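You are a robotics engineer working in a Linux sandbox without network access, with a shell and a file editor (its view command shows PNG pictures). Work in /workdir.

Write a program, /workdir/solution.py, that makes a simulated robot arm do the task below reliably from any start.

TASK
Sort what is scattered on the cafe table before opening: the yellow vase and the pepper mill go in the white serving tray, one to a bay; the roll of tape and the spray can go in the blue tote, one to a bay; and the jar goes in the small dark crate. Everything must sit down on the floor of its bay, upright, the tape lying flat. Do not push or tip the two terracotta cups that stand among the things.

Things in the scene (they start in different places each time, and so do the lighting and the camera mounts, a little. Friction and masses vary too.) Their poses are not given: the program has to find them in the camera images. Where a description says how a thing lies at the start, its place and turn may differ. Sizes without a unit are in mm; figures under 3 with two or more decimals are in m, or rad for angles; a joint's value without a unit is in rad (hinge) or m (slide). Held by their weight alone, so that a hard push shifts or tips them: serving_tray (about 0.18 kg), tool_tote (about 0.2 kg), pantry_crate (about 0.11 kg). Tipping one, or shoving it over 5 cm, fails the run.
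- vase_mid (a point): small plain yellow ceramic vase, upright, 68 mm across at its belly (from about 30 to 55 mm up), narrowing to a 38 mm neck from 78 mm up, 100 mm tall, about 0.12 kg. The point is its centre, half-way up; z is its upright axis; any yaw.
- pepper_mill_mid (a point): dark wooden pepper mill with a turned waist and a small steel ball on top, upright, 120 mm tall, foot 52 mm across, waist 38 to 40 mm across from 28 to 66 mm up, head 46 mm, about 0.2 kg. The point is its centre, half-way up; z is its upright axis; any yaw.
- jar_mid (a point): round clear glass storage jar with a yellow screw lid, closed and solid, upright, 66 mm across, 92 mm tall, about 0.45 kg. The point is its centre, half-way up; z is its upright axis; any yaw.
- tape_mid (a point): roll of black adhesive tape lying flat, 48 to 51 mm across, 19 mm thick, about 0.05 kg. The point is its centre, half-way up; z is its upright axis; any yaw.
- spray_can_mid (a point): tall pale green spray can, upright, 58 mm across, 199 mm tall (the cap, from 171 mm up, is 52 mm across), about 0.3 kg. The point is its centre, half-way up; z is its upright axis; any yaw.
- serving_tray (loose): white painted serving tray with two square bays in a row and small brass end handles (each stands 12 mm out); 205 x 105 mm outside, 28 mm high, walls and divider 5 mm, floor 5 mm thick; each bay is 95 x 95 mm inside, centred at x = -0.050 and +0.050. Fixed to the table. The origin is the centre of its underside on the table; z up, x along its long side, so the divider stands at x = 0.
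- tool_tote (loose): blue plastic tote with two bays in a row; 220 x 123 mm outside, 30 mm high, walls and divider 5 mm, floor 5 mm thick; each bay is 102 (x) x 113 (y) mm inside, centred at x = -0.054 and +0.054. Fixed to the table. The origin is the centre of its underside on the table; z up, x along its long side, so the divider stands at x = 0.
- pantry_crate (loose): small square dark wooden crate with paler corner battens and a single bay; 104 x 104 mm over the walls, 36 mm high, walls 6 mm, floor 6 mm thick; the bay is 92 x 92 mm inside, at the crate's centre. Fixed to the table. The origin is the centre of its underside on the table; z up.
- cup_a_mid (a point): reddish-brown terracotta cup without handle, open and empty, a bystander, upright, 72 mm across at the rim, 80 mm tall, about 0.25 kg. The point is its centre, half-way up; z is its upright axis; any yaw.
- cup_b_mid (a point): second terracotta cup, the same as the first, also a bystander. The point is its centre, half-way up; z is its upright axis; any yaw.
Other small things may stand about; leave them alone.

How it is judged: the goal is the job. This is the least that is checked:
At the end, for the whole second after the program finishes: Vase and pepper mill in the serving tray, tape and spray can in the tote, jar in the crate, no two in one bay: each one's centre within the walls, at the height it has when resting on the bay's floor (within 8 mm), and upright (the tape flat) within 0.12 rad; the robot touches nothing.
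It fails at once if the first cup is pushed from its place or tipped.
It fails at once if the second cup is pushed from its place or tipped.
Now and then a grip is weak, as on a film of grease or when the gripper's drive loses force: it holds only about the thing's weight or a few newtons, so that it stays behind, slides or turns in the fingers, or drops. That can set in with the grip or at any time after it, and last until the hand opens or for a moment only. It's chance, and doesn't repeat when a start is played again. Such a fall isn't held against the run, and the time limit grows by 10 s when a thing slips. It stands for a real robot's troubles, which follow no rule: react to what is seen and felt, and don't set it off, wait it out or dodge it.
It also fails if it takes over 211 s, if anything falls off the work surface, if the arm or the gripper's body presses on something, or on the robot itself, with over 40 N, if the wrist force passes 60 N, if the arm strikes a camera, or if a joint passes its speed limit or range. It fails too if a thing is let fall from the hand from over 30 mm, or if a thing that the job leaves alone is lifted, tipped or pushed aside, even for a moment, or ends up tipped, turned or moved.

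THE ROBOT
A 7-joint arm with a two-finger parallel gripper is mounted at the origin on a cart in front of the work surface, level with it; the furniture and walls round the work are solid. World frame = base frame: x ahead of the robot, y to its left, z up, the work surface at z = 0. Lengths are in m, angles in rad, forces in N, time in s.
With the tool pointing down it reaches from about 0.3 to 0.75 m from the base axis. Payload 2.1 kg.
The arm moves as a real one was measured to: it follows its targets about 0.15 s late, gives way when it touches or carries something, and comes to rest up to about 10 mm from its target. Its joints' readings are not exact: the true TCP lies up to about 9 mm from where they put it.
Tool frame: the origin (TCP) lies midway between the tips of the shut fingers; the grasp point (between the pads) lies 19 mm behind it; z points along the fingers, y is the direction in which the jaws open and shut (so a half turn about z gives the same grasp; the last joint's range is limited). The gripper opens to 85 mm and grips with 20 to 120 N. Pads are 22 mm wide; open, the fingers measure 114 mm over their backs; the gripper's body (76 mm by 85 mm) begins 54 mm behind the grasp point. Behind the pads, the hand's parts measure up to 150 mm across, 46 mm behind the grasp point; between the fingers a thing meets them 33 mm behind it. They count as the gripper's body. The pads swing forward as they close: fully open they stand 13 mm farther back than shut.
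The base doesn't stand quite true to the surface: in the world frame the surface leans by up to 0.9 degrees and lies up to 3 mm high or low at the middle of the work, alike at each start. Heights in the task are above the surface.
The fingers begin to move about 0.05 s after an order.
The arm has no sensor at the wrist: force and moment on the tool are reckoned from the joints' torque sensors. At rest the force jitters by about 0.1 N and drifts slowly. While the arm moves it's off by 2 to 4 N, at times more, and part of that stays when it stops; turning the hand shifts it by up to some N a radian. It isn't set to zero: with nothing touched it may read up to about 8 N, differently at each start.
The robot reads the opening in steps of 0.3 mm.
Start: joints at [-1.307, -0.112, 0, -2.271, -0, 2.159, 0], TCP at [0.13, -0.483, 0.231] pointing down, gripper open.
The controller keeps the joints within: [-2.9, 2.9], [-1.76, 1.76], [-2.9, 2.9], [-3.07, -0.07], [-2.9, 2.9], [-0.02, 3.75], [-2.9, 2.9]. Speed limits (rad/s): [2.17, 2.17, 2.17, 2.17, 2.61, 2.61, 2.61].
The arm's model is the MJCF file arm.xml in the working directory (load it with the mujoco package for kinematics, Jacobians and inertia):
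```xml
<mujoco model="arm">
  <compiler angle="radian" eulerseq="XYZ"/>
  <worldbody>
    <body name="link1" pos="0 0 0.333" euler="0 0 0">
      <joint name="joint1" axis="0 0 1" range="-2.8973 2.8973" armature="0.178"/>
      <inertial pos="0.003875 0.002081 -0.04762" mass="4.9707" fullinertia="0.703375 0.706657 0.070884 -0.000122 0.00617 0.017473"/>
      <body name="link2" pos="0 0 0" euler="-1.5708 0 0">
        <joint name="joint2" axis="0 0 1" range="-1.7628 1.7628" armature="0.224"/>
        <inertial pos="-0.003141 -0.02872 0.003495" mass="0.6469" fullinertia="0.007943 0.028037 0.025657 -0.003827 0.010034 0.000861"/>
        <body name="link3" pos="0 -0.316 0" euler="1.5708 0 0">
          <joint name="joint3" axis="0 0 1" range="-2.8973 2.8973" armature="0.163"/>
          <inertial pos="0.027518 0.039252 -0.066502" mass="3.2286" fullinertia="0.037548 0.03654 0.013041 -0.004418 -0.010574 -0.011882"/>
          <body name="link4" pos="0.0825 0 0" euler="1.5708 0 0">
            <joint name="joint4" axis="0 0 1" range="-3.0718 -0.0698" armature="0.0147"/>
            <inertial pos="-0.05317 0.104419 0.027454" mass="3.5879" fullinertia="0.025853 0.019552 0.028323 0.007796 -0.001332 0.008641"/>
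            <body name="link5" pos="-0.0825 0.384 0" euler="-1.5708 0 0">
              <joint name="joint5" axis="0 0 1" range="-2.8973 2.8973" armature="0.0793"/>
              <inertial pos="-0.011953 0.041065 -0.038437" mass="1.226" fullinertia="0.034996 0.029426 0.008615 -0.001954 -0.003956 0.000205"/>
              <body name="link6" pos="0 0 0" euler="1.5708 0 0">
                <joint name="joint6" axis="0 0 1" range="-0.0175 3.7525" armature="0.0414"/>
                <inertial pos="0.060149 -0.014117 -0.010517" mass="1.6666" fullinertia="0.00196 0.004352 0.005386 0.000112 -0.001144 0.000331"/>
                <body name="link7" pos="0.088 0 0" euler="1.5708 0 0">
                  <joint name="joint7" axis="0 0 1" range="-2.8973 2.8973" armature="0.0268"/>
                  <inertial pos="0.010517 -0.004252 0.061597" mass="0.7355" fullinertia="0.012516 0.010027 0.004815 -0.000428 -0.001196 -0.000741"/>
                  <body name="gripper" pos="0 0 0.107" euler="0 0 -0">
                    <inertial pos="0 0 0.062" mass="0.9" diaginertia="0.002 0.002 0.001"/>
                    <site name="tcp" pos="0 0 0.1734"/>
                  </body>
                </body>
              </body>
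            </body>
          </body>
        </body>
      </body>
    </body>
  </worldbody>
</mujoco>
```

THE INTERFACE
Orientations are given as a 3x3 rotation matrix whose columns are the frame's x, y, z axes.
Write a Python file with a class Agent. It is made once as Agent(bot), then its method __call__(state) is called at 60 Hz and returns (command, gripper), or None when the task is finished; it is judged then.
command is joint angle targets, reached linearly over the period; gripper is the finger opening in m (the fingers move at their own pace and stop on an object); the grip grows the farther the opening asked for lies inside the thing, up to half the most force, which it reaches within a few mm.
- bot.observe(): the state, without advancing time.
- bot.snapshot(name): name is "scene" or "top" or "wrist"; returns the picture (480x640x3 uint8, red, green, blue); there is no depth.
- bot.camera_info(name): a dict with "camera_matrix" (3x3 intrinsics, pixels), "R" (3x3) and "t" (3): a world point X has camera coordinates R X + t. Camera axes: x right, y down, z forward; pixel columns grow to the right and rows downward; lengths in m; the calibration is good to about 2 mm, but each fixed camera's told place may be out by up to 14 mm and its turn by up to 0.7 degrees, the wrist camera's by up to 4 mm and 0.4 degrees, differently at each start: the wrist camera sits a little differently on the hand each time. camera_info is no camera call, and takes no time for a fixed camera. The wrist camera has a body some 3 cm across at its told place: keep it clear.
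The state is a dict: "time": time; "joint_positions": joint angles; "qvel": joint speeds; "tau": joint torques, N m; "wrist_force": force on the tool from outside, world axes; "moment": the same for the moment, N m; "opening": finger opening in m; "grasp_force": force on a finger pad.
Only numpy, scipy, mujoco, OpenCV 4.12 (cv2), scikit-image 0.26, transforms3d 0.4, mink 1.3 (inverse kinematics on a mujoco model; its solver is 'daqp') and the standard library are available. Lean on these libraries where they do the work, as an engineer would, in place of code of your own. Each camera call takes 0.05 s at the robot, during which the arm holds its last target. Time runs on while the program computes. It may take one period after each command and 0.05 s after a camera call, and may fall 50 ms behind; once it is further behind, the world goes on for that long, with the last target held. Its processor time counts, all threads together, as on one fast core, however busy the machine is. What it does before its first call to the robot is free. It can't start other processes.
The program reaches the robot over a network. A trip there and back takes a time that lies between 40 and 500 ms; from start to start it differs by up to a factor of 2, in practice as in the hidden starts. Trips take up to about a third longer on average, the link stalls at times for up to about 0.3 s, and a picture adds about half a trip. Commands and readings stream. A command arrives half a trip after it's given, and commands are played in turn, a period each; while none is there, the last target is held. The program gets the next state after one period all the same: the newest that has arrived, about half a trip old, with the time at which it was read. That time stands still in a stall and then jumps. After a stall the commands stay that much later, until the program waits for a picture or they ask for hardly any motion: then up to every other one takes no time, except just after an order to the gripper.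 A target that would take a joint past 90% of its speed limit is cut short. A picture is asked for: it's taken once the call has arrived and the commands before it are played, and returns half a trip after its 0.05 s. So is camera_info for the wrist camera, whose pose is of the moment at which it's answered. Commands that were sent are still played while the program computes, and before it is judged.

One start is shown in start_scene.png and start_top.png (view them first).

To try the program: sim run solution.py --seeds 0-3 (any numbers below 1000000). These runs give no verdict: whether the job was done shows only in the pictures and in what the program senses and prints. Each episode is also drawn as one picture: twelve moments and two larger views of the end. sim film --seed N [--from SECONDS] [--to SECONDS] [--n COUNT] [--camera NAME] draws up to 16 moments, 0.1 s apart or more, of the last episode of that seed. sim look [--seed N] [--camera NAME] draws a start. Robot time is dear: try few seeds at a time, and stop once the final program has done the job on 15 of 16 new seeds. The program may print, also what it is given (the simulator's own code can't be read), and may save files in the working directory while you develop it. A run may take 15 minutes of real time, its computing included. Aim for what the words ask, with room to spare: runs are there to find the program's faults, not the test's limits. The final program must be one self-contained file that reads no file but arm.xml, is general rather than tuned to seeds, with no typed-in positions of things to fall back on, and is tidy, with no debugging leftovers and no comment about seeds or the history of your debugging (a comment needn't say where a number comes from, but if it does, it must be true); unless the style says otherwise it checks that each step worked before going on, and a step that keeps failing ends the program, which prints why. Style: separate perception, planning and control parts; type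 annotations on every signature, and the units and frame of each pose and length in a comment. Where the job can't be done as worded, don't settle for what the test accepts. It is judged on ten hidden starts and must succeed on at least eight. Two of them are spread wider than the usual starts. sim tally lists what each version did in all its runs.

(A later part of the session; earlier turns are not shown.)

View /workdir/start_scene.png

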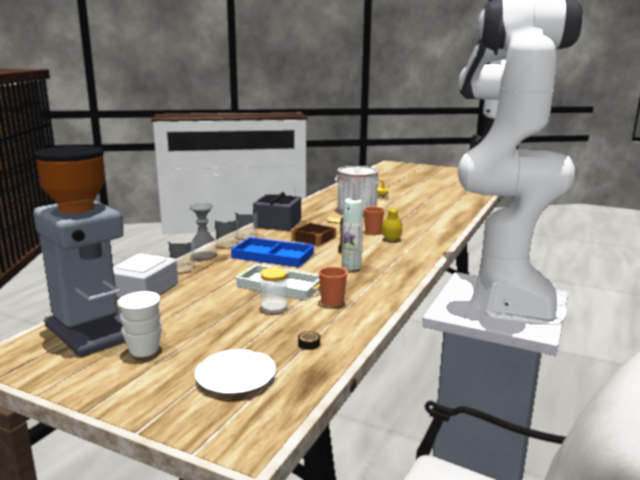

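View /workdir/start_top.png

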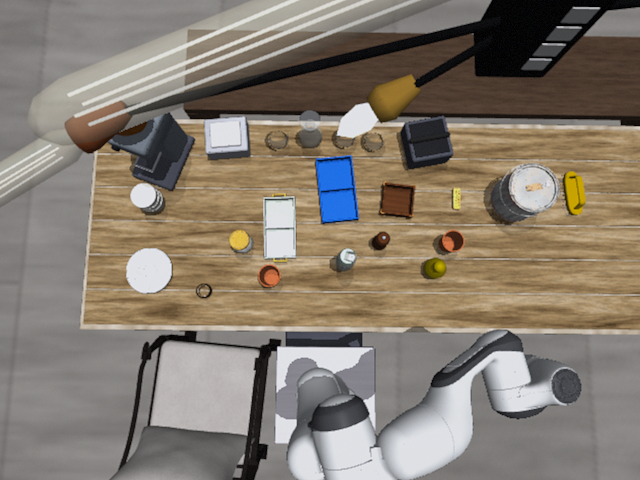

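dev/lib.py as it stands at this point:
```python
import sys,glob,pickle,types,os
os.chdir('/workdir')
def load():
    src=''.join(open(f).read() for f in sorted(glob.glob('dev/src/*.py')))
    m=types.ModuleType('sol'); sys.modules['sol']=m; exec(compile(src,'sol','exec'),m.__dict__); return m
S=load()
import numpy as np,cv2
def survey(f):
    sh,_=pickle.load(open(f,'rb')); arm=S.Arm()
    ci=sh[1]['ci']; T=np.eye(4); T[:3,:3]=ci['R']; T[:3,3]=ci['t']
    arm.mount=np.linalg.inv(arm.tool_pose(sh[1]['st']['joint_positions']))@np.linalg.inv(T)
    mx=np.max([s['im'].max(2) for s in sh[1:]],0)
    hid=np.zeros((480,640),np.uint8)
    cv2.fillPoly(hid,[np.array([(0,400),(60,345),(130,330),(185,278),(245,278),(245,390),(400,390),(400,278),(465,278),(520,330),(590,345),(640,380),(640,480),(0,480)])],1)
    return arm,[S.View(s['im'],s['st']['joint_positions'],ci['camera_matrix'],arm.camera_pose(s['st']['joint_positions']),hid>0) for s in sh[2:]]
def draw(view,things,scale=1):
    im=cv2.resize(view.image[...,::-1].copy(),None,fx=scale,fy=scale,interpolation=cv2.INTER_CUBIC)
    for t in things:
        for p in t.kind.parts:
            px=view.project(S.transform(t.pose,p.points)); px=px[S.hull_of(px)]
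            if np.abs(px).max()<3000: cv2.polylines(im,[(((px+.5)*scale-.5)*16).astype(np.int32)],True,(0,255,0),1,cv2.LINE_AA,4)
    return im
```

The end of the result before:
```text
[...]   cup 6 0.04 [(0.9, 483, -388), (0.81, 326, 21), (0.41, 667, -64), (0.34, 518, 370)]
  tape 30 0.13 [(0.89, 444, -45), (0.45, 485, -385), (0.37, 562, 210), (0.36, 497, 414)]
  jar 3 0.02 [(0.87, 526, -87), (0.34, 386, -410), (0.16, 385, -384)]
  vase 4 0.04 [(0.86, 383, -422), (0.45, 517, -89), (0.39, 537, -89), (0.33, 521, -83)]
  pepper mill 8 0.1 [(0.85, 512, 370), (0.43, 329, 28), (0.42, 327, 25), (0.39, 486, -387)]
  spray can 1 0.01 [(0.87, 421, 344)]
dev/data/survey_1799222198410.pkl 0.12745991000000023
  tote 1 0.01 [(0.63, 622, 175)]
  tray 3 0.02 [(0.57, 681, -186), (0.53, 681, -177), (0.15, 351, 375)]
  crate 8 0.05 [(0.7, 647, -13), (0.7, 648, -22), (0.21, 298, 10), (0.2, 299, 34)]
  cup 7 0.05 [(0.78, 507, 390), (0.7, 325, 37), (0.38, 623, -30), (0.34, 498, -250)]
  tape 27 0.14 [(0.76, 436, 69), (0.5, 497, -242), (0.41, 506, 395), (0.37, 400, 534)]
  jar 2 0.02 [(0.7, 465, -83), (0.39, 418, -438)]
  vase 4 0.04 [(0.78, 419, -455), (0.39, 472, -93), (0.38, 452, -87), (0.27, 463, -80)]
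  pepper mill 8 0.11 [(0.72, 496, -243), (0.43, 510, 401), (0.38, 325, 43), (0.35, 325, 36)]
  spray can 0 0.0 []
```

```bash
cd /workdir; cat > dev/src/c_cal.py <<'EOF'

def calibrate(arm: Arm, things: Sequence[Thing], views: Sequence[View], reaches: Sequence[int],
              fingertips: Edges | None) -> None:
    """Bundle adjustment: refine the arm's calibration and the things' poses together."""
    count = len(arm.calibration)
    bases = [np.eye(6)[:, freedoms(thing)] for thing in things]
    cuts = np.cumsum([count] + [basis.shape[1] for basis in bases])
    for reach in reaches:
        seen = [[(i, edges) for i, thing in enumerate(things)
                 if len((edges := find_outline(thing, view, reach, things)).points)] for view in views]

        def poses(step: Array) -> list[Array]:
            return [nudged(thing, basis @ part) for thing, basis, part in zip(things, bases, np.split(step, cuts)[1:])]

        def residuals(step: Array) -> Array:
            calibration, placed, misses = arm.calibration + step[:count], poses(step), []
            for view, matches in zip(views, seen):
                camera = arm.camera_pose(view.joints, calibration)
                misses += [edges.misses(view.project(transform(placed[i], edges.points), camera))
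                           for i, edges in matches]
            if fingertips is not None:
                misses.append(fingertips.misses(views[0].project(fingertips.points, arm.camera_in_tool(calibration))))
            return np.concatenate(misses)

        prior = np.tile([0.0, 0.1], (cuts[-1], 1))
        prior[:count] = np.column_stack([-arm.calibration, arm.CALIBRATION_SIGMA])
        step = robust_step(residuals, cuts[-1], prior, reach / 3)
        for thing, pose in zip(things, poses(step)):
            thing.pose = pose
        arm.calibration = arm.calibration + step[:count]
        for view in views:
            view.pose = arm.camera_pose(view.joints)

EOF
cat > dev/t2.py <<'EOF'
from lib import *
import time
np.set_printoptions(linewidth=200,suppress=True)
def solve(f,verbose=True):
    arm,V=survey(f)
    T=[S.candidates(k,V,[],5)[0][1] for k in (S.TOTE,S.CRATE,S.CUP,S.VASE,S.JAR)]
    t=time.process_time(); S.calibrate(arm,T,V,(16,10,6,4),None); dt=time.process_time()-t
    T=[]
    for k in S.CONTAINERS+(S.CUP,)+S.TO_SORT:
        c=S.candidates(k,V,T,2)
        if verbose: print(' ',k.name,[(round(s,2),*(x.centre[:2]*1000).round().astype(int).tolist()) for s,x in c[:4]])
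        T+=[x for s,x in c[:1+(k is S.CUP)]]
    S.calibrate(arm,T,V,(4,3),None)
    print(dt,(arm.calibration*1000).round(1))
    return arm,V,T
if __name__=='__main__':
  for n,f in enumerate(sorted(glob.glob('dev/data/survey*'))):
    arm,V,T=solve(f)
    for t in T:
        r=[e.misses(v.project(S.transform(t.pose,e.points))) for v in V if len((e:=S.find_outline(t,v,4,T)).points)>5]
        print('   ',t.kind.name,round(S.agreement(t,V,T),2),[f'{np.median(x):.1f}/{np.std(x):.1f}' for x in r])
    print('tips',V[0].project(np.array([[-.011,.0427,-.013],[-.011,-.0427,-.013]]),arm.camera_in_tool()).round(1).ravel())
    if n==3: cv2.imwrite('dev/m.png',np.vstack([np.hstack([draw(v,T,1.5)[:560] for v in V[i:i+2]]) for i in (1,3,5)]))
EOF
OMP_NUM_THREADS=1 python dev/t2.py
```

View /workdir/dev/m.png

```text
  tote [(0.96, 513, -152), (0.52, 487, -151)]
  tray [(0.93, 688, 9), (0.2, 288, 317), (0.18, 684, 65), (0.09, 382, 252)]
  crate [(0.76, 633, 172), (0.17, 251, 2), (0.12, 347, -275), (0.07, 359, -302)]
  cup [(0.94, 281, -17), (0.93, 380, -285), (0.23, 623, 159), (0.22, 612, 161)]
  tape [(0.91, 503, 166), (0.32, 313, -444), (0.29, 627, -303), (0.26, 597, -308)]
  jar [(0.83, 500, 67), (0.23, 465, 247), (0.21, 465, 269), (0.2, 477, 250)]
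  vase [(0.9, 470, 257), (0.37, 312, -457), (0.24, 499, 66), (0.23, 495, 75)]
  pepper mill [(0.8, 588, -300), (0.32, 283, -19), (0.27, 282, -14), (0.2, 629, 144)]
  spray can [(0.71, 379, 228)]
0.10407529000000004 [ 0.   2.9 -4.6 -5.9  5.7 -5.9 -3.8  1.3 -0.1  2.4  2.3 -2.7 -1.6  1.8  2.3 -6.8]
    tote 0.96 ['0.8/0.4', '0.2/0.4', '-0.0/0.3', '0.0/0.4', '0.4/0.6']
    tray 0.94 ['-0.1/1.0', '-0.4/0.7', '-0.6/0.5', '-0.3/0.3', '-0.6/0.9']
    crate 0.75 ['-0.2/1.2', '-1.0/1.2', '-0.3/1.2', '-0.1/1.0']
    cup 0.94 ['-0.3/0.5', '-0.7/0.4', '-0.7/0.4', '-0.2/0.6']
    cup 0.93 ['0.0/0.5', '-0.5/0.6', '-0.4/0.4']
    tape 0.91 ['0.1/0.4', '0.1/0.3', '0.4/0.5', '0.5/0.5']
    jar 0.84 ['-0.2/1.4', '0.3/1.0', '0.0/1.2', '-0.1/1.6', '0.4/0.9', '-0.5/1.1']
    vase 0.91 ['0.1/0.6', '-0.0/0.8', '0.0/0.5', '-0.1/1.2']
    pepper mill 0.8 ['0.9/0.7', '0.8/0.6']
    spray can 0.72 ['-0.6/1.2', '-0.1/1.8', '-0.1/1.4']
tips [215.5 293.2 421.7 294.5]
  tote [(0.93, 577, -270)]
  tray [(0.85, 671, -16), (0.35, 615, -19), (0.19, 404, -157), (0.17, 347, -108)]
  crate [(0.89, 541, 146), (0.13, 384, 352), (0.08, 368, 313), (0.08, 373, 156)]
  cup [(0.89, 391, 169), (0.85, 388, 329), (0.21, 456, -473), (0.19, 531, 137)]
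  tape [(0.86, 630, 346), (0.52, 477, -512), (0.38, 321, -450), (0.27, 419, 531)]
  jar [(0.82, 408, -225), (0.23, 396, -318), (0.18, 402, -319), (0.09, 399, -281)]
  vase [(0.91, 393, -322), (0.36, 407, -218), (0.04, 394, -298)]
  pepper mill [(0.64, 464, -473), (0.25, 383, 321), (0.21, 387, 165), (0.16, 516, 173)]
  spray can [(0.78, 418, -83)]
0.09082468399999999 [ 0.   2.7 -5.3 -5.8  5.8 -5.7 -4.4  0.7 -4.7  1.2 -0.7 -1.9 -0.5  0.3  3.7 -6.9]
    tote 0.95 ['0.4/0.8', '0.3/0.5', '1.4/0.4', '0.0/0.2']
    tray 0.86 ['0.0/1.0', '-0.4/1.3', '-0.3/0.2', '-0.5/1.1', '-0.2/1.2']
    crate 0.92 ['-0.3/0.7', '-0.1/1.0', '-0.3/0.8', '-0.2/0.8', '-1.4/0.6']
    cup 0.91 ['-0.3/0.4', '-1.0/0.6', '-1.1/0.5', '-2.0/0.2']
    cup 0.86 ['-0.4/0.3', '-0.6/0.5']
    tape 0.86 ['0.2/0.4', '0.3/0.4', '-0.8/0.3']
    jar 0.87 ['0.6/0.9', '0.4/1.1', '0.4/1.1']
    vase 0.91 ['0.1/0.5', '-0.5/0.8', '-0.4/0.9']
    pepper mill 0.66 ['0.9/0.7', '2.1/0.4']
    spray can 0.79 ['0.5/0.5', '0.1/1.2', '-0.1/1.8', '0.1/0.7']
tips [221.6 291.3 429.3 292.6]
  tote [(0.92, 670, -21)]
  tray [(0.87, 563, 244), (0.21, 578, -444), (0.09, 829, 310)]
  crate [(0.9, 694, -180), (0.12, 320, 268), (0.11, 429, -141), (0.11, 334, 270)]
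  cup [(0.95, 448, -116), (0.81, 356, 270), (0.25, 677, -180), (0.24, 685, -154)]
  tape [(0.79, 324, -408), (0.33, 509, 124), (0.29, 668, -151), (0.26, 727, -154)]
  jar [(0.85, 434, 40), (0.37, 471, 463), (0.25, 485, 438)]
  vase [(0.85, 477, 473), (0.26, 434, 40), (0.24, 436, 49)]
  pepper mill [(0.89, 510, 125), (0.26, 450, -118), (0.23, 351, 265), (0.21, 675, -195)]
  spray can [(0.68, 530, -385)]
0.09936408800000018 [ 0.   3.4 -3.6 -6.2  7.  -6.5 -3.4  1.8 -1.  -2.7 -1.  -1.3 -1.7  0.2  3.6 -5.1]
    tote 0.97 ['0.2/0.6', '-0.1/0.7', '-0.3/0.4', '-0.1/0.3', '0.3/0.3']
    tray 0.92 ['-0.3/0.7', '-0.5/0.8', '-0.4/0.9', '0.0/0.5']
    crate 0.9 ['1.0/1.4', '0.1/0.8', '-0.3/0.9', '0.1/1.1', '0.1/0.9']
    cup 0.95 ['-0.8/0.3', '-0.2/0.3', '-0.4/0.2', '-0.7/0.4', '-0.7/0.8']
    cup 0.9 ['-1.1/0.9', '-0.8/0.7', '-0.7/0.3']
    tape 0.85 ['0.5/1.2', '0.3/0.5', '0.6/0.3']
    jar 0.86 ['0.7/1.0', '0.7/0.9', '0.3/1.3', '-0.6/1.9', '0.8/1.2', '-0.6/1.0']
    vase 0.86 ['-0.0/0.3', '0.2/0.8']
    pepper mill 0.9 ['1.0/0.5', '0.7/1.0', '0.8/0.6', '0.9/0.5', '-0.2/0.8']
    spray can 0.72 ['-0.4/1.2', '-1.8/1.5', '-0.4/1.4']
tips [223.4 289.6 429.3 290.5]
  tote [(0.89, 673, 95), (0.2, 667, 54)]
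  tray [(0.8, 655, 261), (0.61, 821, -384), (0.43, 399, 108), (0.35, 401, 211)]
  crate [(0.9, 620, -186), (0.22, 518, -413), (0.14, 503, -411), (0.14, 301, 300)]
  cup [(0.9, 494, -384), (0.8, 332, 302), (0.2, 615, -160), (0.19, 421, -65)]
  tape [(0.68, 411, 335), (0.46, 423, -65), (0.35, 705, 524), (0.3, 390, 523)]
  jar [(0.86, 357, -276), (0.25, 519, -43), (0.24, 534, -40), (0.12, 323, -436)]
  vase [(0.89, 531, -40), (0.43, 353, -275), (0.32, 313, -456), (0.27, 351, -277)]
  pepper mill [(0.89, 422, -66), (0.29, 495, -383), (0.28, 595, -173), (0.21, 332, 296)]
  spray can [(0.73, 386, 181)]
0.09881278800000004 [ 0.   3.3 -4.1 -5.9  6.  -6.  -4.4  1.1 -4.   0.7 -0.4 -3.2 -2.1  2.7 -1.7 -8.6]
    tote 0.95 ['-0.8/0.4', '-0.2/0.4', '0.0/0.5', '-0.7/0.9', '-0.1/0.4', '-1.4/1.1']
    tray 0.93 ['-0.3/0.8', '-0.6/1.0', '-0.3/0.7', '-1.1/0.7']
    crate 0.91 ['0.7/0.9', '0.4/0.8', '0.3/1.0', '0.3/0.9']
    cup 0.9 ['-0.7/0.5', '-0.1/0.7', '0.0/0.4']
    cup 0.83 ['-1.8/1.1', '-0.9/0.6', '-0.5/0.5']
    tape 0.68 ['-0.5/1.4', '0.1/1.7', '-2.0/1.3']
    jar 0.86 ['0.4/1.1', '0.5/1.0', '0.4/0.5', '0.3/1.0']
    vase 0.88 ['0.1/0.8', '-0.7/1.0', '0.7/0.4', '0.3/0.4', '0.2/1.6']
    pepper mill 0.88 ['0.7/0.5', '0.8/0.6', '0.9/0.8', '0.2/0.8']
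    spray can 0.75 ['-0.7/1.3', '0.1/1.7', '-0.2/1.6']
tips [223.8 294.4 429.3 296.2]
  tote [(0.95, 526, 175)]
  tray [(0.95, 503, -272), (0.3, 813, -344), (0.05, 823, 303)]
  crate [(0.88, 688, -45), (0.22, 501, -413), (0.17, 292, 44), (0.16, 494, 395)]
  cup [(0.9, 478, -384), (0.87, 319, 20), (0.27, 510, 367), (0.27, 662, -59)]
  tape [(0.86, 437, -45), (0.42, 338, 33), (0.39, 492, 410), (0.31, 663, -17)]
  jar [(0.89, 519, -84), (0.29, 380, -406), (0.15, 379, -380)]
  vase [(0.82, 377, -419), (0.37, 512, -89), (0.3, 520, -85), (0.25, 517, -81)]
  pepper mill [(0.82, 506, 366), (0.31, 320, 23), (0.28, 480, -383), (0.24, 658, -71)]
  spray can [(0.87, 415, 341)]
0.08929948399999965 [ 0.   2.8 -4.9 -5.5  4.5 -5.8 -4.4  1.4  0.9 -0.5 -0.9  0.8 -1.  -0.5  0.7 -7.8]
    tote 0.95 ['-0.2/0.4', '-0.3/0.4', '-0.3/0.8', '-0.2/0.5', '-0.8/0.6']
    tray 0.95 ['0.1/0.3', '-0.1/0.6', '0.6/0.3', '-0.2/0.3']
    crate 0.89 ['0.2/1.1', '-0.1/1.3', '-0.1/0.8', '0.5/0.9']
    cup 0.91 ['-0.1/0.4', '0.1/0.8', '-0.0/0.7']
    cup 0.88 ['-0.1/0.7', '-0.8/0.6', '-0.1/0.9', '-2.8/1.2', '-0.3/0.4']
    tape 0.86 ['0.7/0.5', '0.2/0.6', '0.6/1.0', '0.1/0.4', '-0.4/0.7']
    jar 0.89 ['0.7/0.8', '0.5/0.8', '0.3/0.7', '0.5/1.2']
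    vase 0.84 ['0.2/0.5', '0.3/1.2', '0.7/0.6']
    pepper mill 0.8 ['0.5/0.8', '0.6/0.9']
    spray can 0.87 ['-0.0/0.6', '-0.0/0.8', '-0.5/0.3']
tips [223.6 284.  430.6 285.6]
  tote [(0.94, 612, 173)]
  tray [(0.82, 673, -177), (0.22, 813, -344), (0.07, 346, 382), (0.06, 819, 307)]
  crate [(0.89, 637, -15), (0.18, 292, 61), (0.16, 290, 14), (0.14, 479, 400)]
  cup [(0.9, 498, 389), (0.84, 318, 37), (0.27, 616, -31), (0.23, 489, -245)]
  tape [(0.91, 428, 70), (0.52, 489, -233), (0.28, 650, -146), (0.27, 608, 10)]
  jar [(0.92, 459, -83), (0.35, 412, -427)]
  vase [(0.74, 413, -443), (0.37, 464, -85), (0.31, 448, -88)]
  pepper mill [(0.79, 489, -233), (0.3, 319, 38), (0.25, 319, 42), (0.24, 494, 389)]
  spray can []
0.0824479509999998 [-0.   3.3 -1.5 -6.4  5.8 -6.2 -3.1  0.3 -6.6  0.9 -1.9 -2.4 -0.8  1.3  2.7 -4.7]
    tote 0.96 ['-0.1/0.2', '-0.3/0.5', '-0.3/0.6', '-0.0/0.7', '-1.0/0.2']
    tray 0.85 ['-0.7/2.3', '0.1/0.5', '0.9/0.4', '0.2/1.4', '-0.0/0.9']
    crate 0.87 ['0.2/1.3', '-0.4/1.1', '0.2/1.5', '0.1/0.5', '0.5/0.9']
    cup 0.9 ['-0.9/0.3', '-0.7/0.6']
    cup 0.89 ['-0.8/0.8', '-0.8/0.2', '0.1/0.4', '-1.0/0.8', '-0.7/0.6']
    tape 0.93 ['0.2/0.5', '0.3/0.3', '0.0/0.4', '0.5/0.7', '0.4/0.5', '-0.7/1.0']
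    jar 0.92 ['0.7/0.4', '0.1/1.0', '0.0/0.8', '-0.4/1.0']
    vase 0.7 ['0.1/0.5', '2.1/1.7']
    pepper mill 0.81 ['1.2/1.0', '1.0/0.5', '1.7/1.0', '0.6/0.7']
tips [225.2 292.9 432.6 293.8]
```

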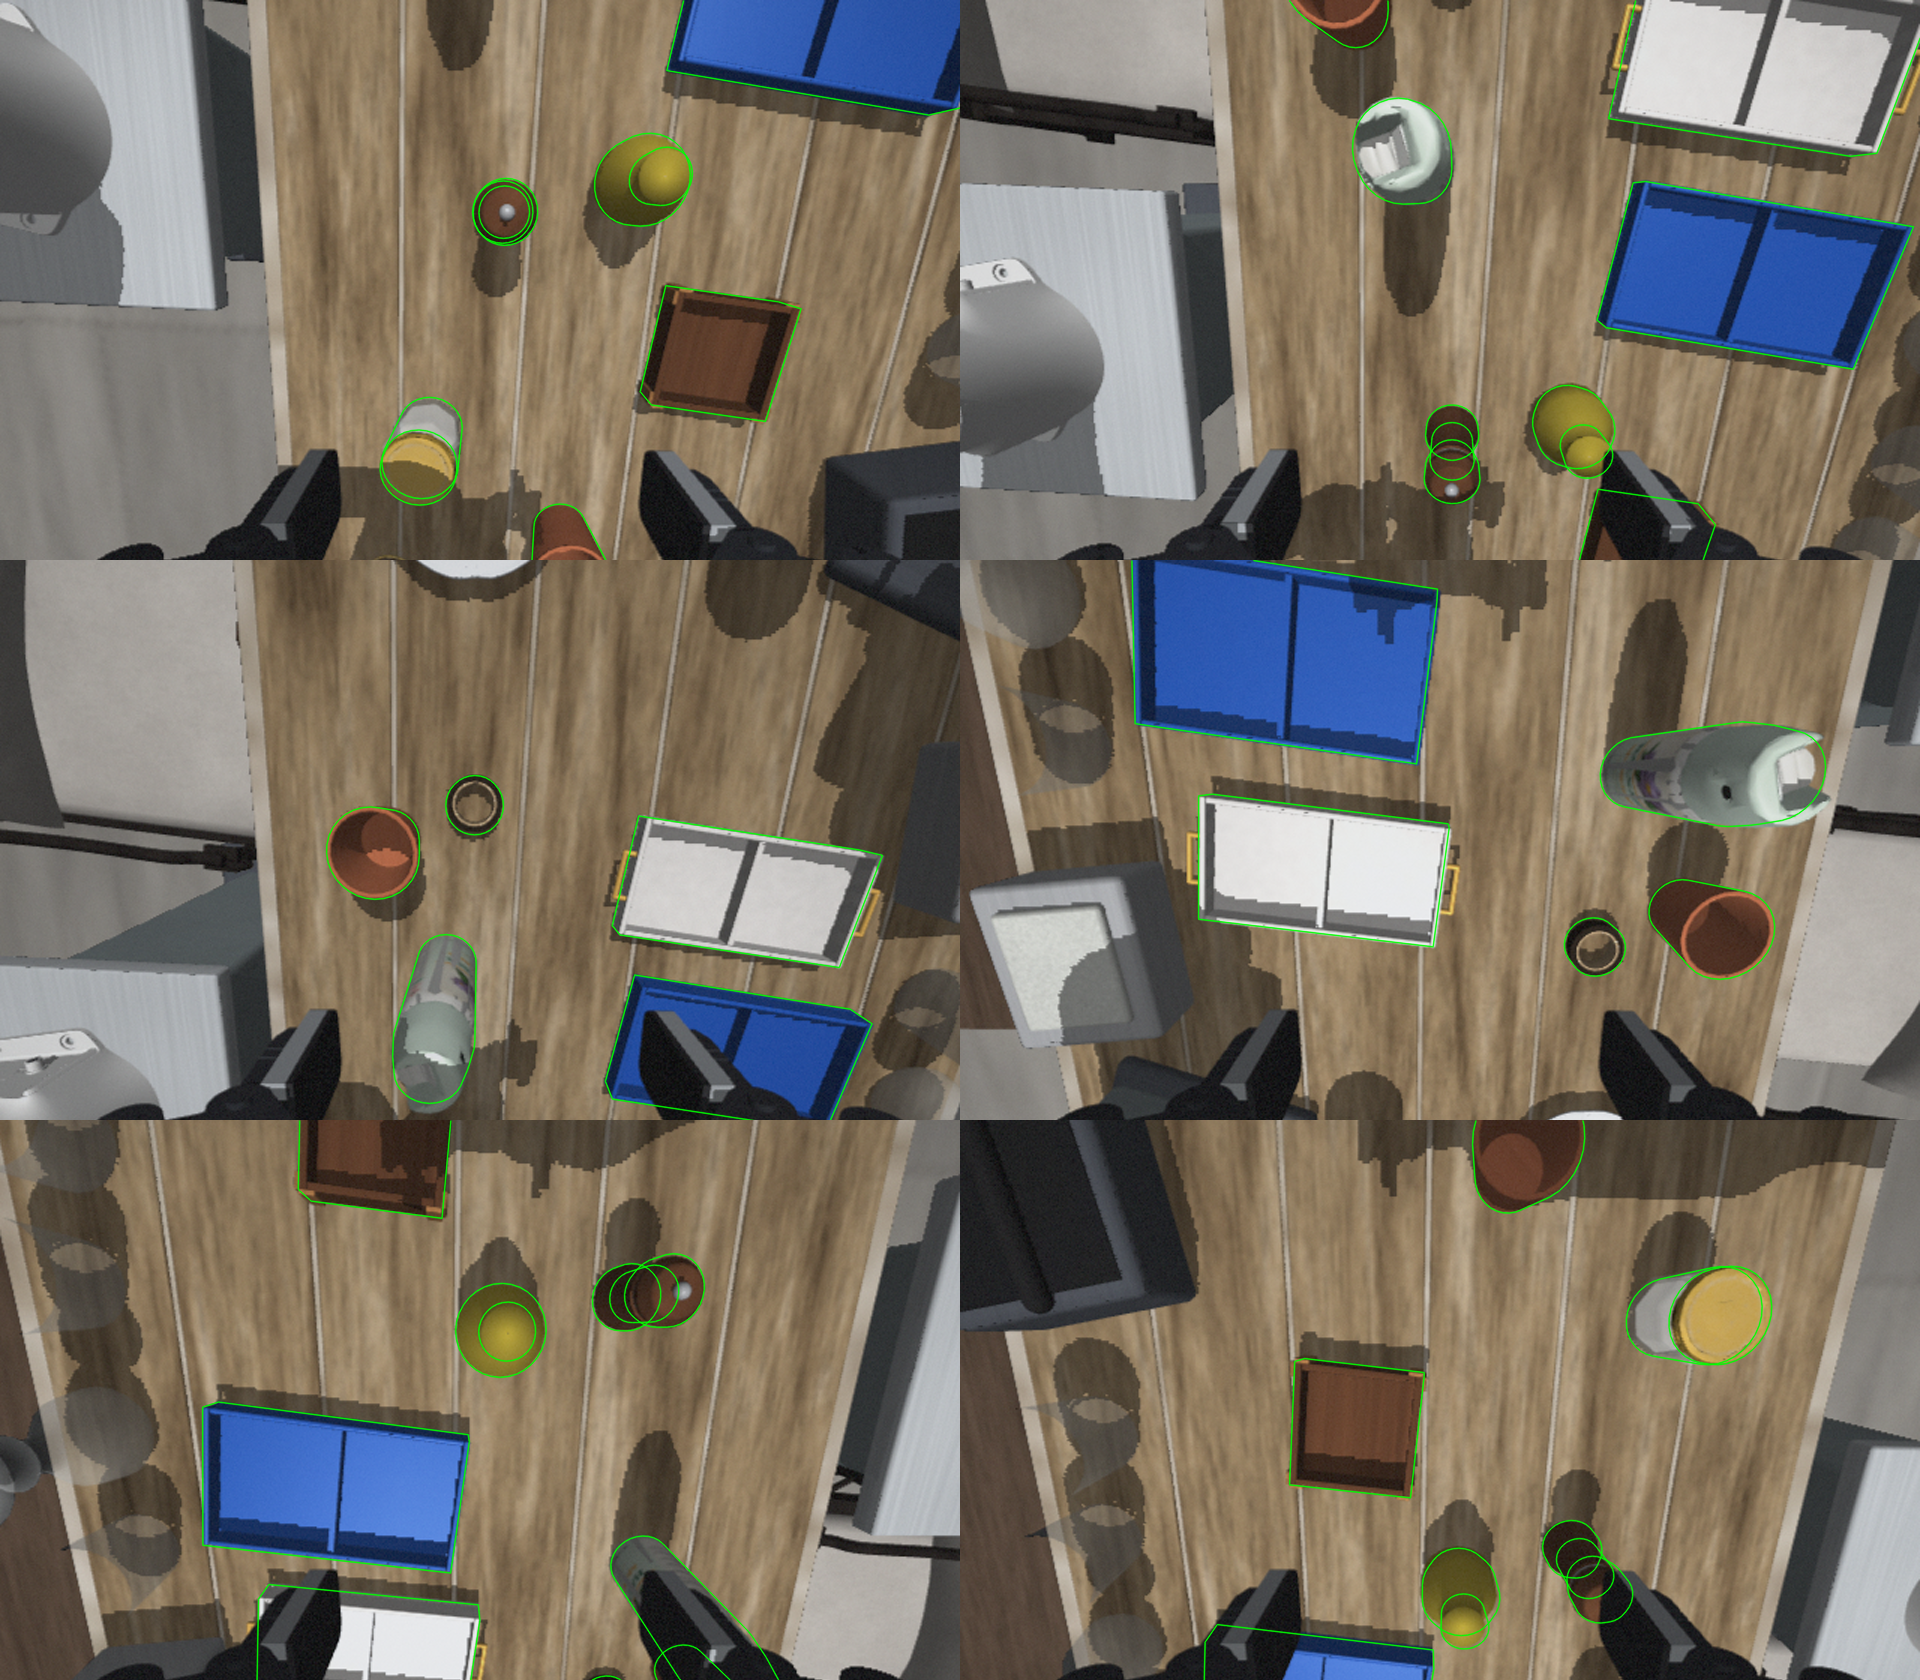

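```bash
cd /workdir; cat > dev/plot.py <<'EOF'
import numpy as np,cv2
COL=[(200,0,0),(0,150,0),(0,0,220),(200,0,200),(0,160,200),(150,150,0),(0,0,0)]
def plot(t,panels,path,W=1900,H=230):
    out=[]
    for name,Y in panels:
        Y=np.asarray(Y,float).reshape(len(t),-1); im=np.full((H,W,3),255,np.uint8); lo,hi=Y.min(),Y.max()+1e-9
        X=60+(t-t[0])/(t[-1]-t[0])*(W-70); f=lambda y:H-15-(y-lo)/(hi-lo)*(H-30)
        for y in np.linspace(lo,hi,5): cv2.line(im,(60,int(f(y))),(W,int(f(y))),(225,)*3); cv2.putText(im,f'{y:.3g}',(0,int(f(y))+4),0,.4,(0,0,0))
        if lo<0<hi: cv2.line(im,(60,int(f(0))),(W,int(f(0))),(120,)*3)
        for s in np.arange(np.ceil(t[0]),t[-1],max(1,round((t[-1]-t[0])/40))):
            x=int(60+(s-t[0])/(t[-1]-t[0])*(W-70)); cv2.line(im,(x,0),(x,H),(235,)*3); cv2.putText(im,f'{s:.0f}',(x,H-2),0,.4,(0,0,0))
        for k in range(Y.shape[1]): cv2.polylines(im,[np.c_[X,f(Y[:,k])].astype(np.int32)],False,COL[k],1,cv2.LINE_AA)
        cv2.putText(im,name,(70,14),0,.5,(0,0,0)); out.append(im)
    cv2.imwrite(path,np.vstack(out))
EOF
cat > dev/t3.py <<'EOF'
from lib import *; from plot import *
np.set_printoptions(linewidth=200,suppress=True)
sh,log=pickle.load(open(glob.glob('dev/data/probe*')[0],'rb'))
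t=np.array([s['time'] for s,_ in log]); q=np.array([s['joint_positions'] for s,_ in log]); c=np.array([r[0] for _,r in log]); v=np.array([s['qvel'] for s,_ in log])
for s in sh[3:10]: print(((s['st']['joint_positions']-s['cmd'])*1e3).round(1))
for j in (0,1,3,5,6):
    best=None
    for k in range(0,30):
        e=(q[k:,j]-c[:len(c)-k,j]); m=np.abs(v[k:,j])>0.02
        A=np.c_[np.sign(v[k:,j]),v[k:,j],np.ones(len(e)),np.gradient(v[k:,j])*60][m]; x=np.linalg.lstsq(A,e[m],rcond=None)[0]; r=np.std(A@x-e[m])
        if best is None or r<best[0]: best=(r,k,x)
    print(j,best)
k=16
plot(t[k:],[('err',np.clip((q[k:]-c[:-k])*1e3,-30,30)),('v',v[k:]),('F',[s['wrist_force'] for s,_ in log[k:]]),('Fz',[s['wrist_force'][2] for s,_ in log[k:]]),('open',[s['opening'] for s,_ in log[k:]]),('gf',[s['grasp_force'] for s,_ in log[k:]])],'dev/m.png')
arm,V=survey(sorted(glob.glob('dev/data/survey*'))[5])
cv2.imwrite('dev/m2.png',np.vstack([np.hstack([v.image[...,::-1]]+[cv2.cvtColor((v.maps[n]*255).astype(np.uint8),8) for n in ('pale','green')]) for v in V[3:5]]))
EOF
OMP_NUM_THREADS=1 python dev/t3.py
```

View /workdir/dev/m.png

View /workdir/dev/m2.png

```text
[-16.1   2.5  16.9 -11.2  -0.1  27.8  14.6]
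[-18.8  15.3  15.5   8.   -0.3   2.3 -18. ]
[-18.  -11.1  14.6 -15.4  -0.2   0.4 -16.7]
[ 13.  -12.5 -12.7 -15.3  -0.1  -7.4  14.5]
[ 17.4  20.8 -16.5  24.1   0.  -29.5  14.5]
[ 17.5  21.7 -16.7  24.5   0.  -31.9 -14.6]
[-15.8  20.7  14.1  20.4  -0.3 -31.  -16.2]
0 (np.float64(0.005477742959110758), 15, array([-0.01589623, -0.08202892,  0.00123286, -0.00209985]))
1 (np.float64(0.006766615829471161), 20, array([-0.01395744, -0.05942286,  0.00189638, -0.00401372]))
3 (np.float64(0.007755071451639692), 15, array([-0.0198287 , -0.11514102,  0.00357878, -0.0084732 ]))
5 (np.float64(0.016094430910262306), 29, array([-0.00943698,  0.03650717, -0.00321829, -0.00391723]))
6 (np.float64(0.021528952249615124), 17, array([ 0.00094765, -0.13474293,  0.00610052,  0.00015303]))
```

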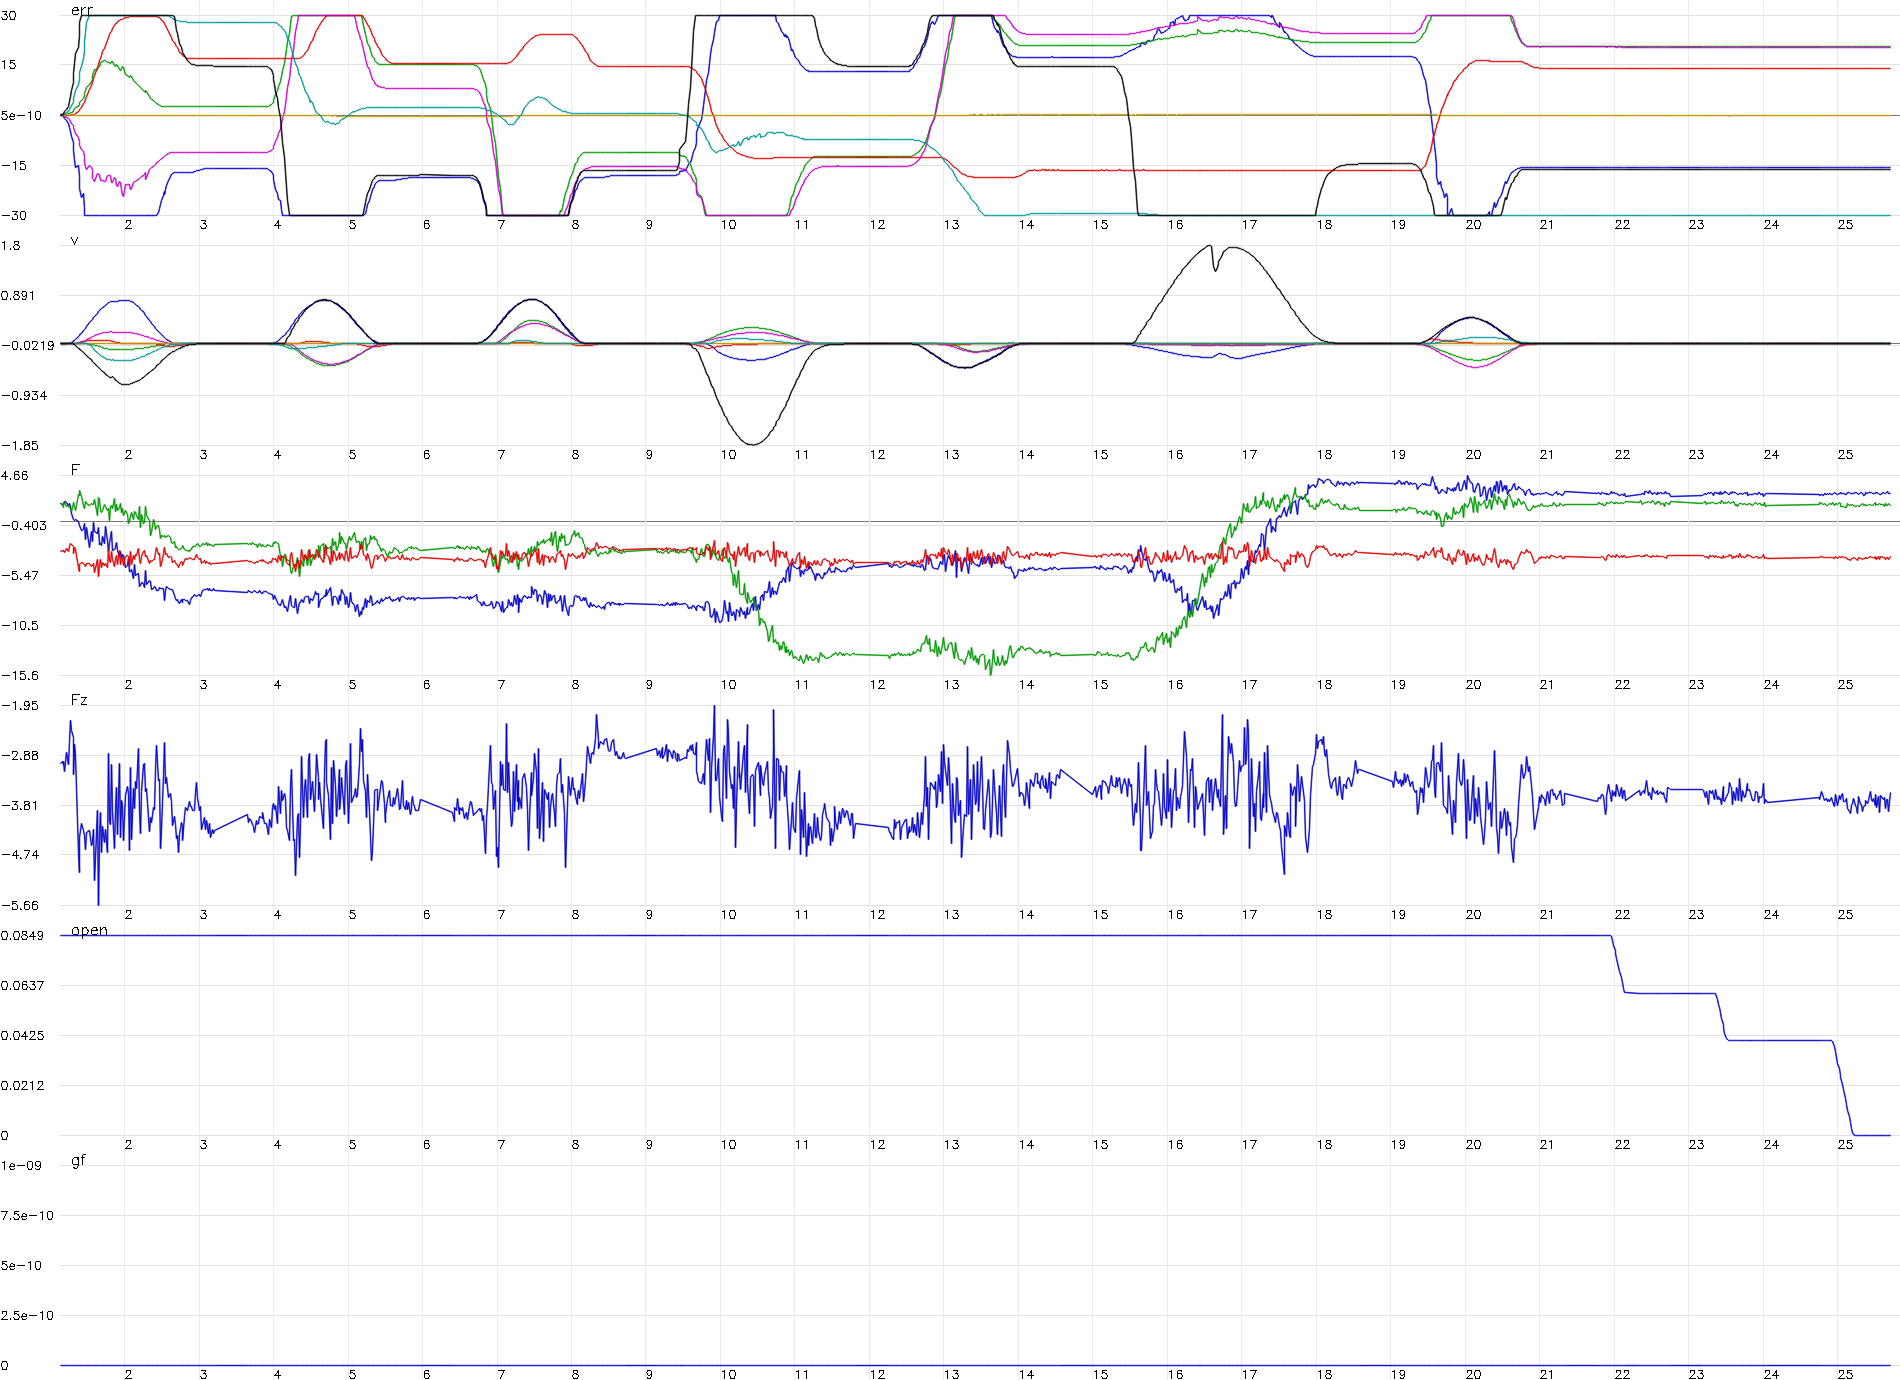

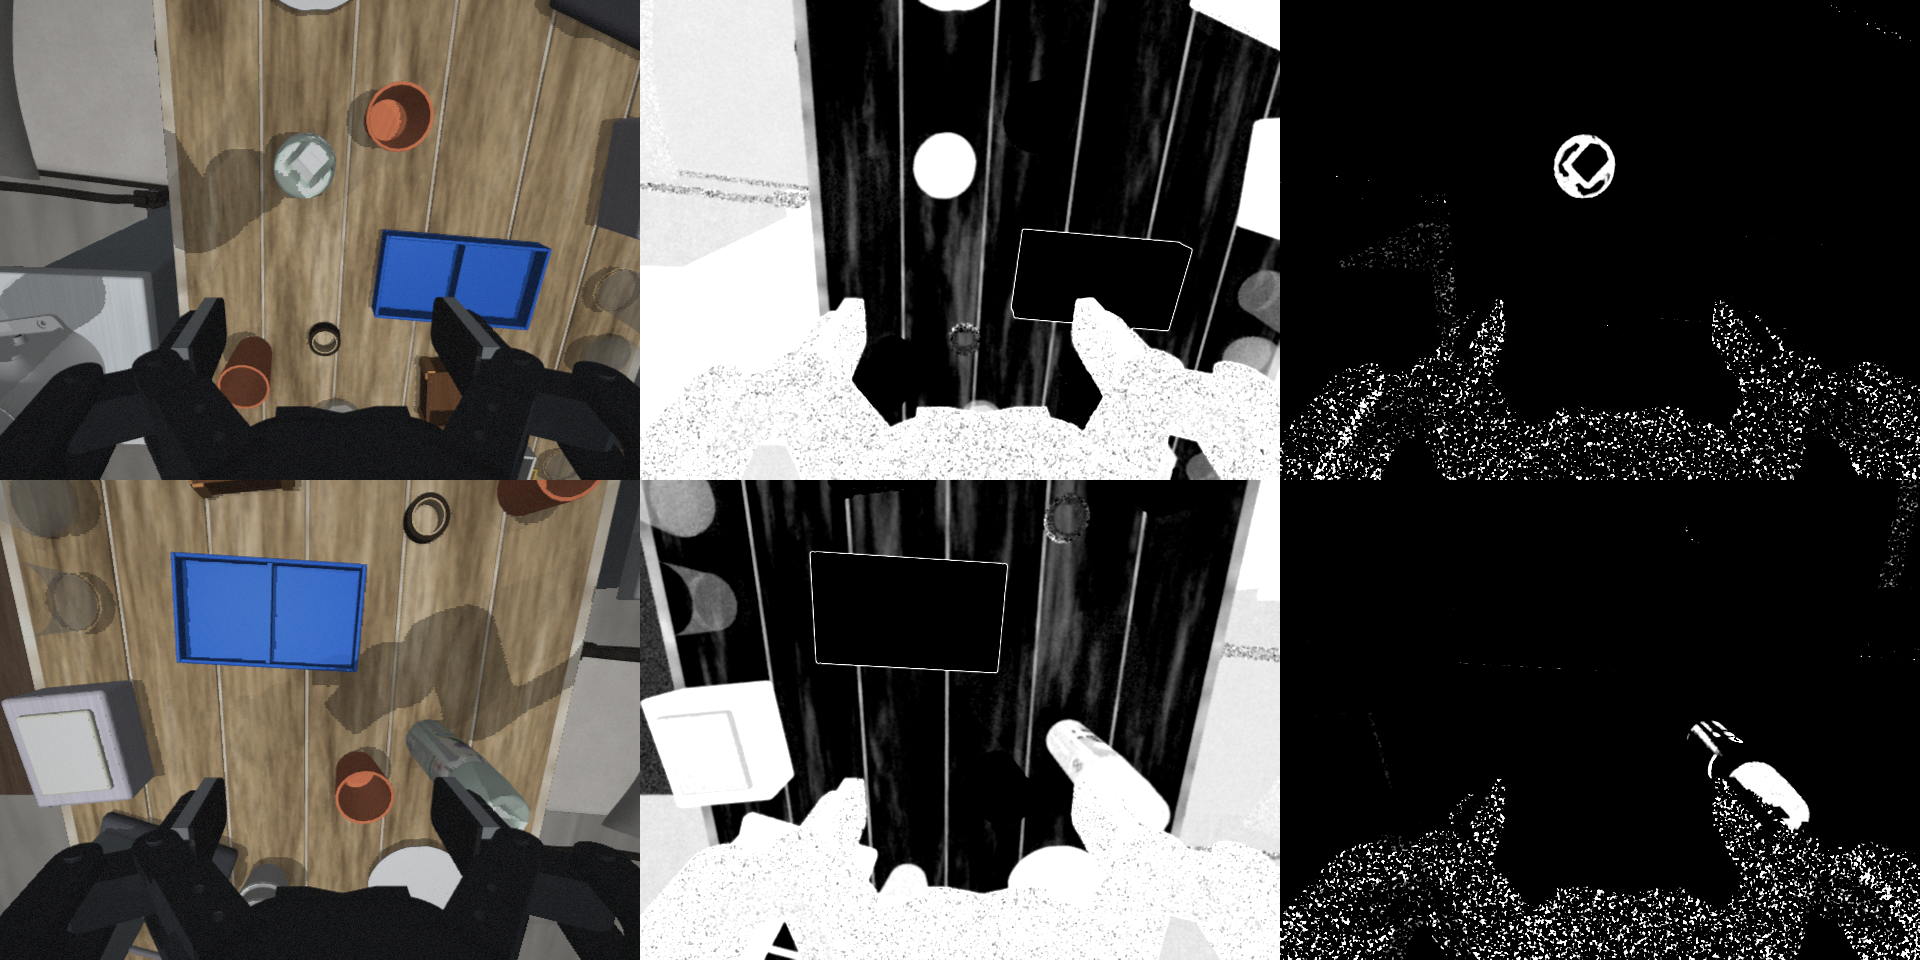

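```bash
cd /workdir; cat > dev/t4.py <<'EOF'
from lib import *; from plot import *
import mujoco
from scipy.optimize import least_squares
np.set_printoptions(linewidth=200,suppress=True,precision=2)
arm=S.Arm()
def J(q):
    arm.tool_pose(q); mujoco.mj_comPos(arm.model,arm.data); j=np.zeros((6,7)); mujoco.mj_jacSite(arm.model,arm.data,j[:3],j[3:],0); return j
def Jf(q,back):
    j=J(q); r=-back*arm.data.site_xmat[0].reshape(3,3)[:,2]; j[:3]+=np.cross(j[3:].T,r).T; return j
for f in [glob.glob('dev/data/probe*')[0],sorted(glob.glob('dev/data/survey*'))[0]]:
    sh,log=pickle.load(open(f,'rb'))
    for back in (0,0.1734):
      print(back)
      for s in sh[3:10]:
        q=s['st']['joint_positions']; e=s['cmd']-q; j=Jf(q,back)
        K=np.diag([40,30,50,25,35,25,10.])+j.T@np.diag([750,750,750,15,15,15.])@j
        print(K@e, (j@e*1e3))
EOF
python dev/t4.py
```

```text
0
[ 0.77 -1.4  -0.73  0.55 -0.07 -1.47 -0.36] [-3.35  2.24  4.13 10.81  9.52 13.96]
[ 1.21 -1.18 -0.43 -0.1   0.56 -0.5   0.38] [ -3.13   2.18   2.18   7.18  -5.26 -13.04]
[ 1.23 -0.42 -0.24  2.32  0.45  1.21  0.36] [  2.82   4.47   1.82   4.9   -1.32 -13.03]
[-0.36 -0.31  0.8   2.62 -0.09  1.84 -0.36] [ 6.56  2.26  0.58  4.52 -9.15 14.13]
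[-0.68 -2.11  0.84  0.85 -0.15  1.4  -0.35] [  0.55  -0.45   2.62   0.94 -26.11  13.6 ]
[-1.1  -2.29  0.44  1.12  0.02  1.64  0.38] [  0.85  -0.8    2.87 -11.21 -26.84 -15.38]
[ 0.86 -2.08 -0.52  1.48  0.36  1.85  0.37] [  2.14   1.31   2.54   3.   -31.36 -14.11]
0.1734
[ 0.57 -1.63 -0.95  1.37 -0.07 -0.75 -0.36] [-1.73  0.34  4.16 10.81  9.52 13.96]
[ 0.84 -1.71 -0.71  0.21  0.23 -0.16  0.38] [ -4.03   0.93   2.2    7.18  -5.26 -13.04]
[ 1.03  0.13 -0.41  1.6   0.19  0.51  0.36] [  2.6    3.62   1.82   4.9   -1.32 -13.03]
[-0.43  0.43  0.72  1.48 -0.08  0.79 -0.36] [ 4.96  1.5   0.6   4.52 -9.15 14.13]
[-0.72 -2.5   0.8   0.16 -0.1   0.98 -0.35] [ -3.98  -0.55   2.73   0.94 -26.11  13.6 ]
[-1.1  -2.66  0.43  0.29  0.07  1.1   0.38] [ -3.83   1.07   3.01 -11.21 -26.84 -15.38]
[ 0.66 -2.23 -0.68  0.3   0.19  1.15  0.37] [ -3.29   0.71   2.71   3.   -31.36 -14.11]
0
[ 1.07 -0.97 -0.42  1.36  0.43  1.98  0.33] [  4.29   0.28   0.92  -3.67 -26.03 -11.64]
[ 1.12 -1.62 -0.24  0.97  0.46  1.29  0.31] [  0.67   2.09   2.13   8.69 -23.9  -10.5 ]
[ 1.12 -0.92 -0.12  2.01  0.37  0.48  0.31] [  0.98   2.81   2.95   1.02   1.16 -11.1 ]
[-0.74  0.05 -0.06  1.58 -0.3  -0.27 -0.36] [ 2.51 -0.3   1.41 -4.95 11.85 13.51]
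[-0.98 -1.69  0.5   0.65 -0.25  1.02 -0.28] [  0.31  -1.04   2.15   1.39 -19.44  10.65]
[-1.14 -0.38  0.24  2.   -0.3   0.6  -0.26] [ 3.01 -2.56  1.7   1.37  1.65  9.43]
0.1734
[ 0.77 -1.09 -0.66  0.4   0.17  1.11  0.33] [ -0.22   0.86   1.04  -3.67 -26.03 -11.64]
[ 0.88 -2.11 -0.41  0.41  0.17  0.81  0.31] [ -3.45   0.54   2.24   8.69 -23.9  -10.5 ]
[ 1.01 -0.6  -0.19  1.71  0.14  0.17  0.31] [  1.19   2.63   2.95   1.02   1.16 -11.1 ]
[-0.78  0.59 -0.07  1.54 -0.15 -0.38 -0.36] [ 4.58  0.53  1.44 -4.95 11.85 13.51]
[-0.99 -2.09  0.49  0.25 -0.13  0.73 -0.28] [ -3.06  -1.25   2.21   1.39 -19.44  10.65]
[-1.2   0.14  0.2   1.56 -0.13  0.15 -0.26] [ 3.3  -2.8   1.7   1.37  1.65  9.43]
```

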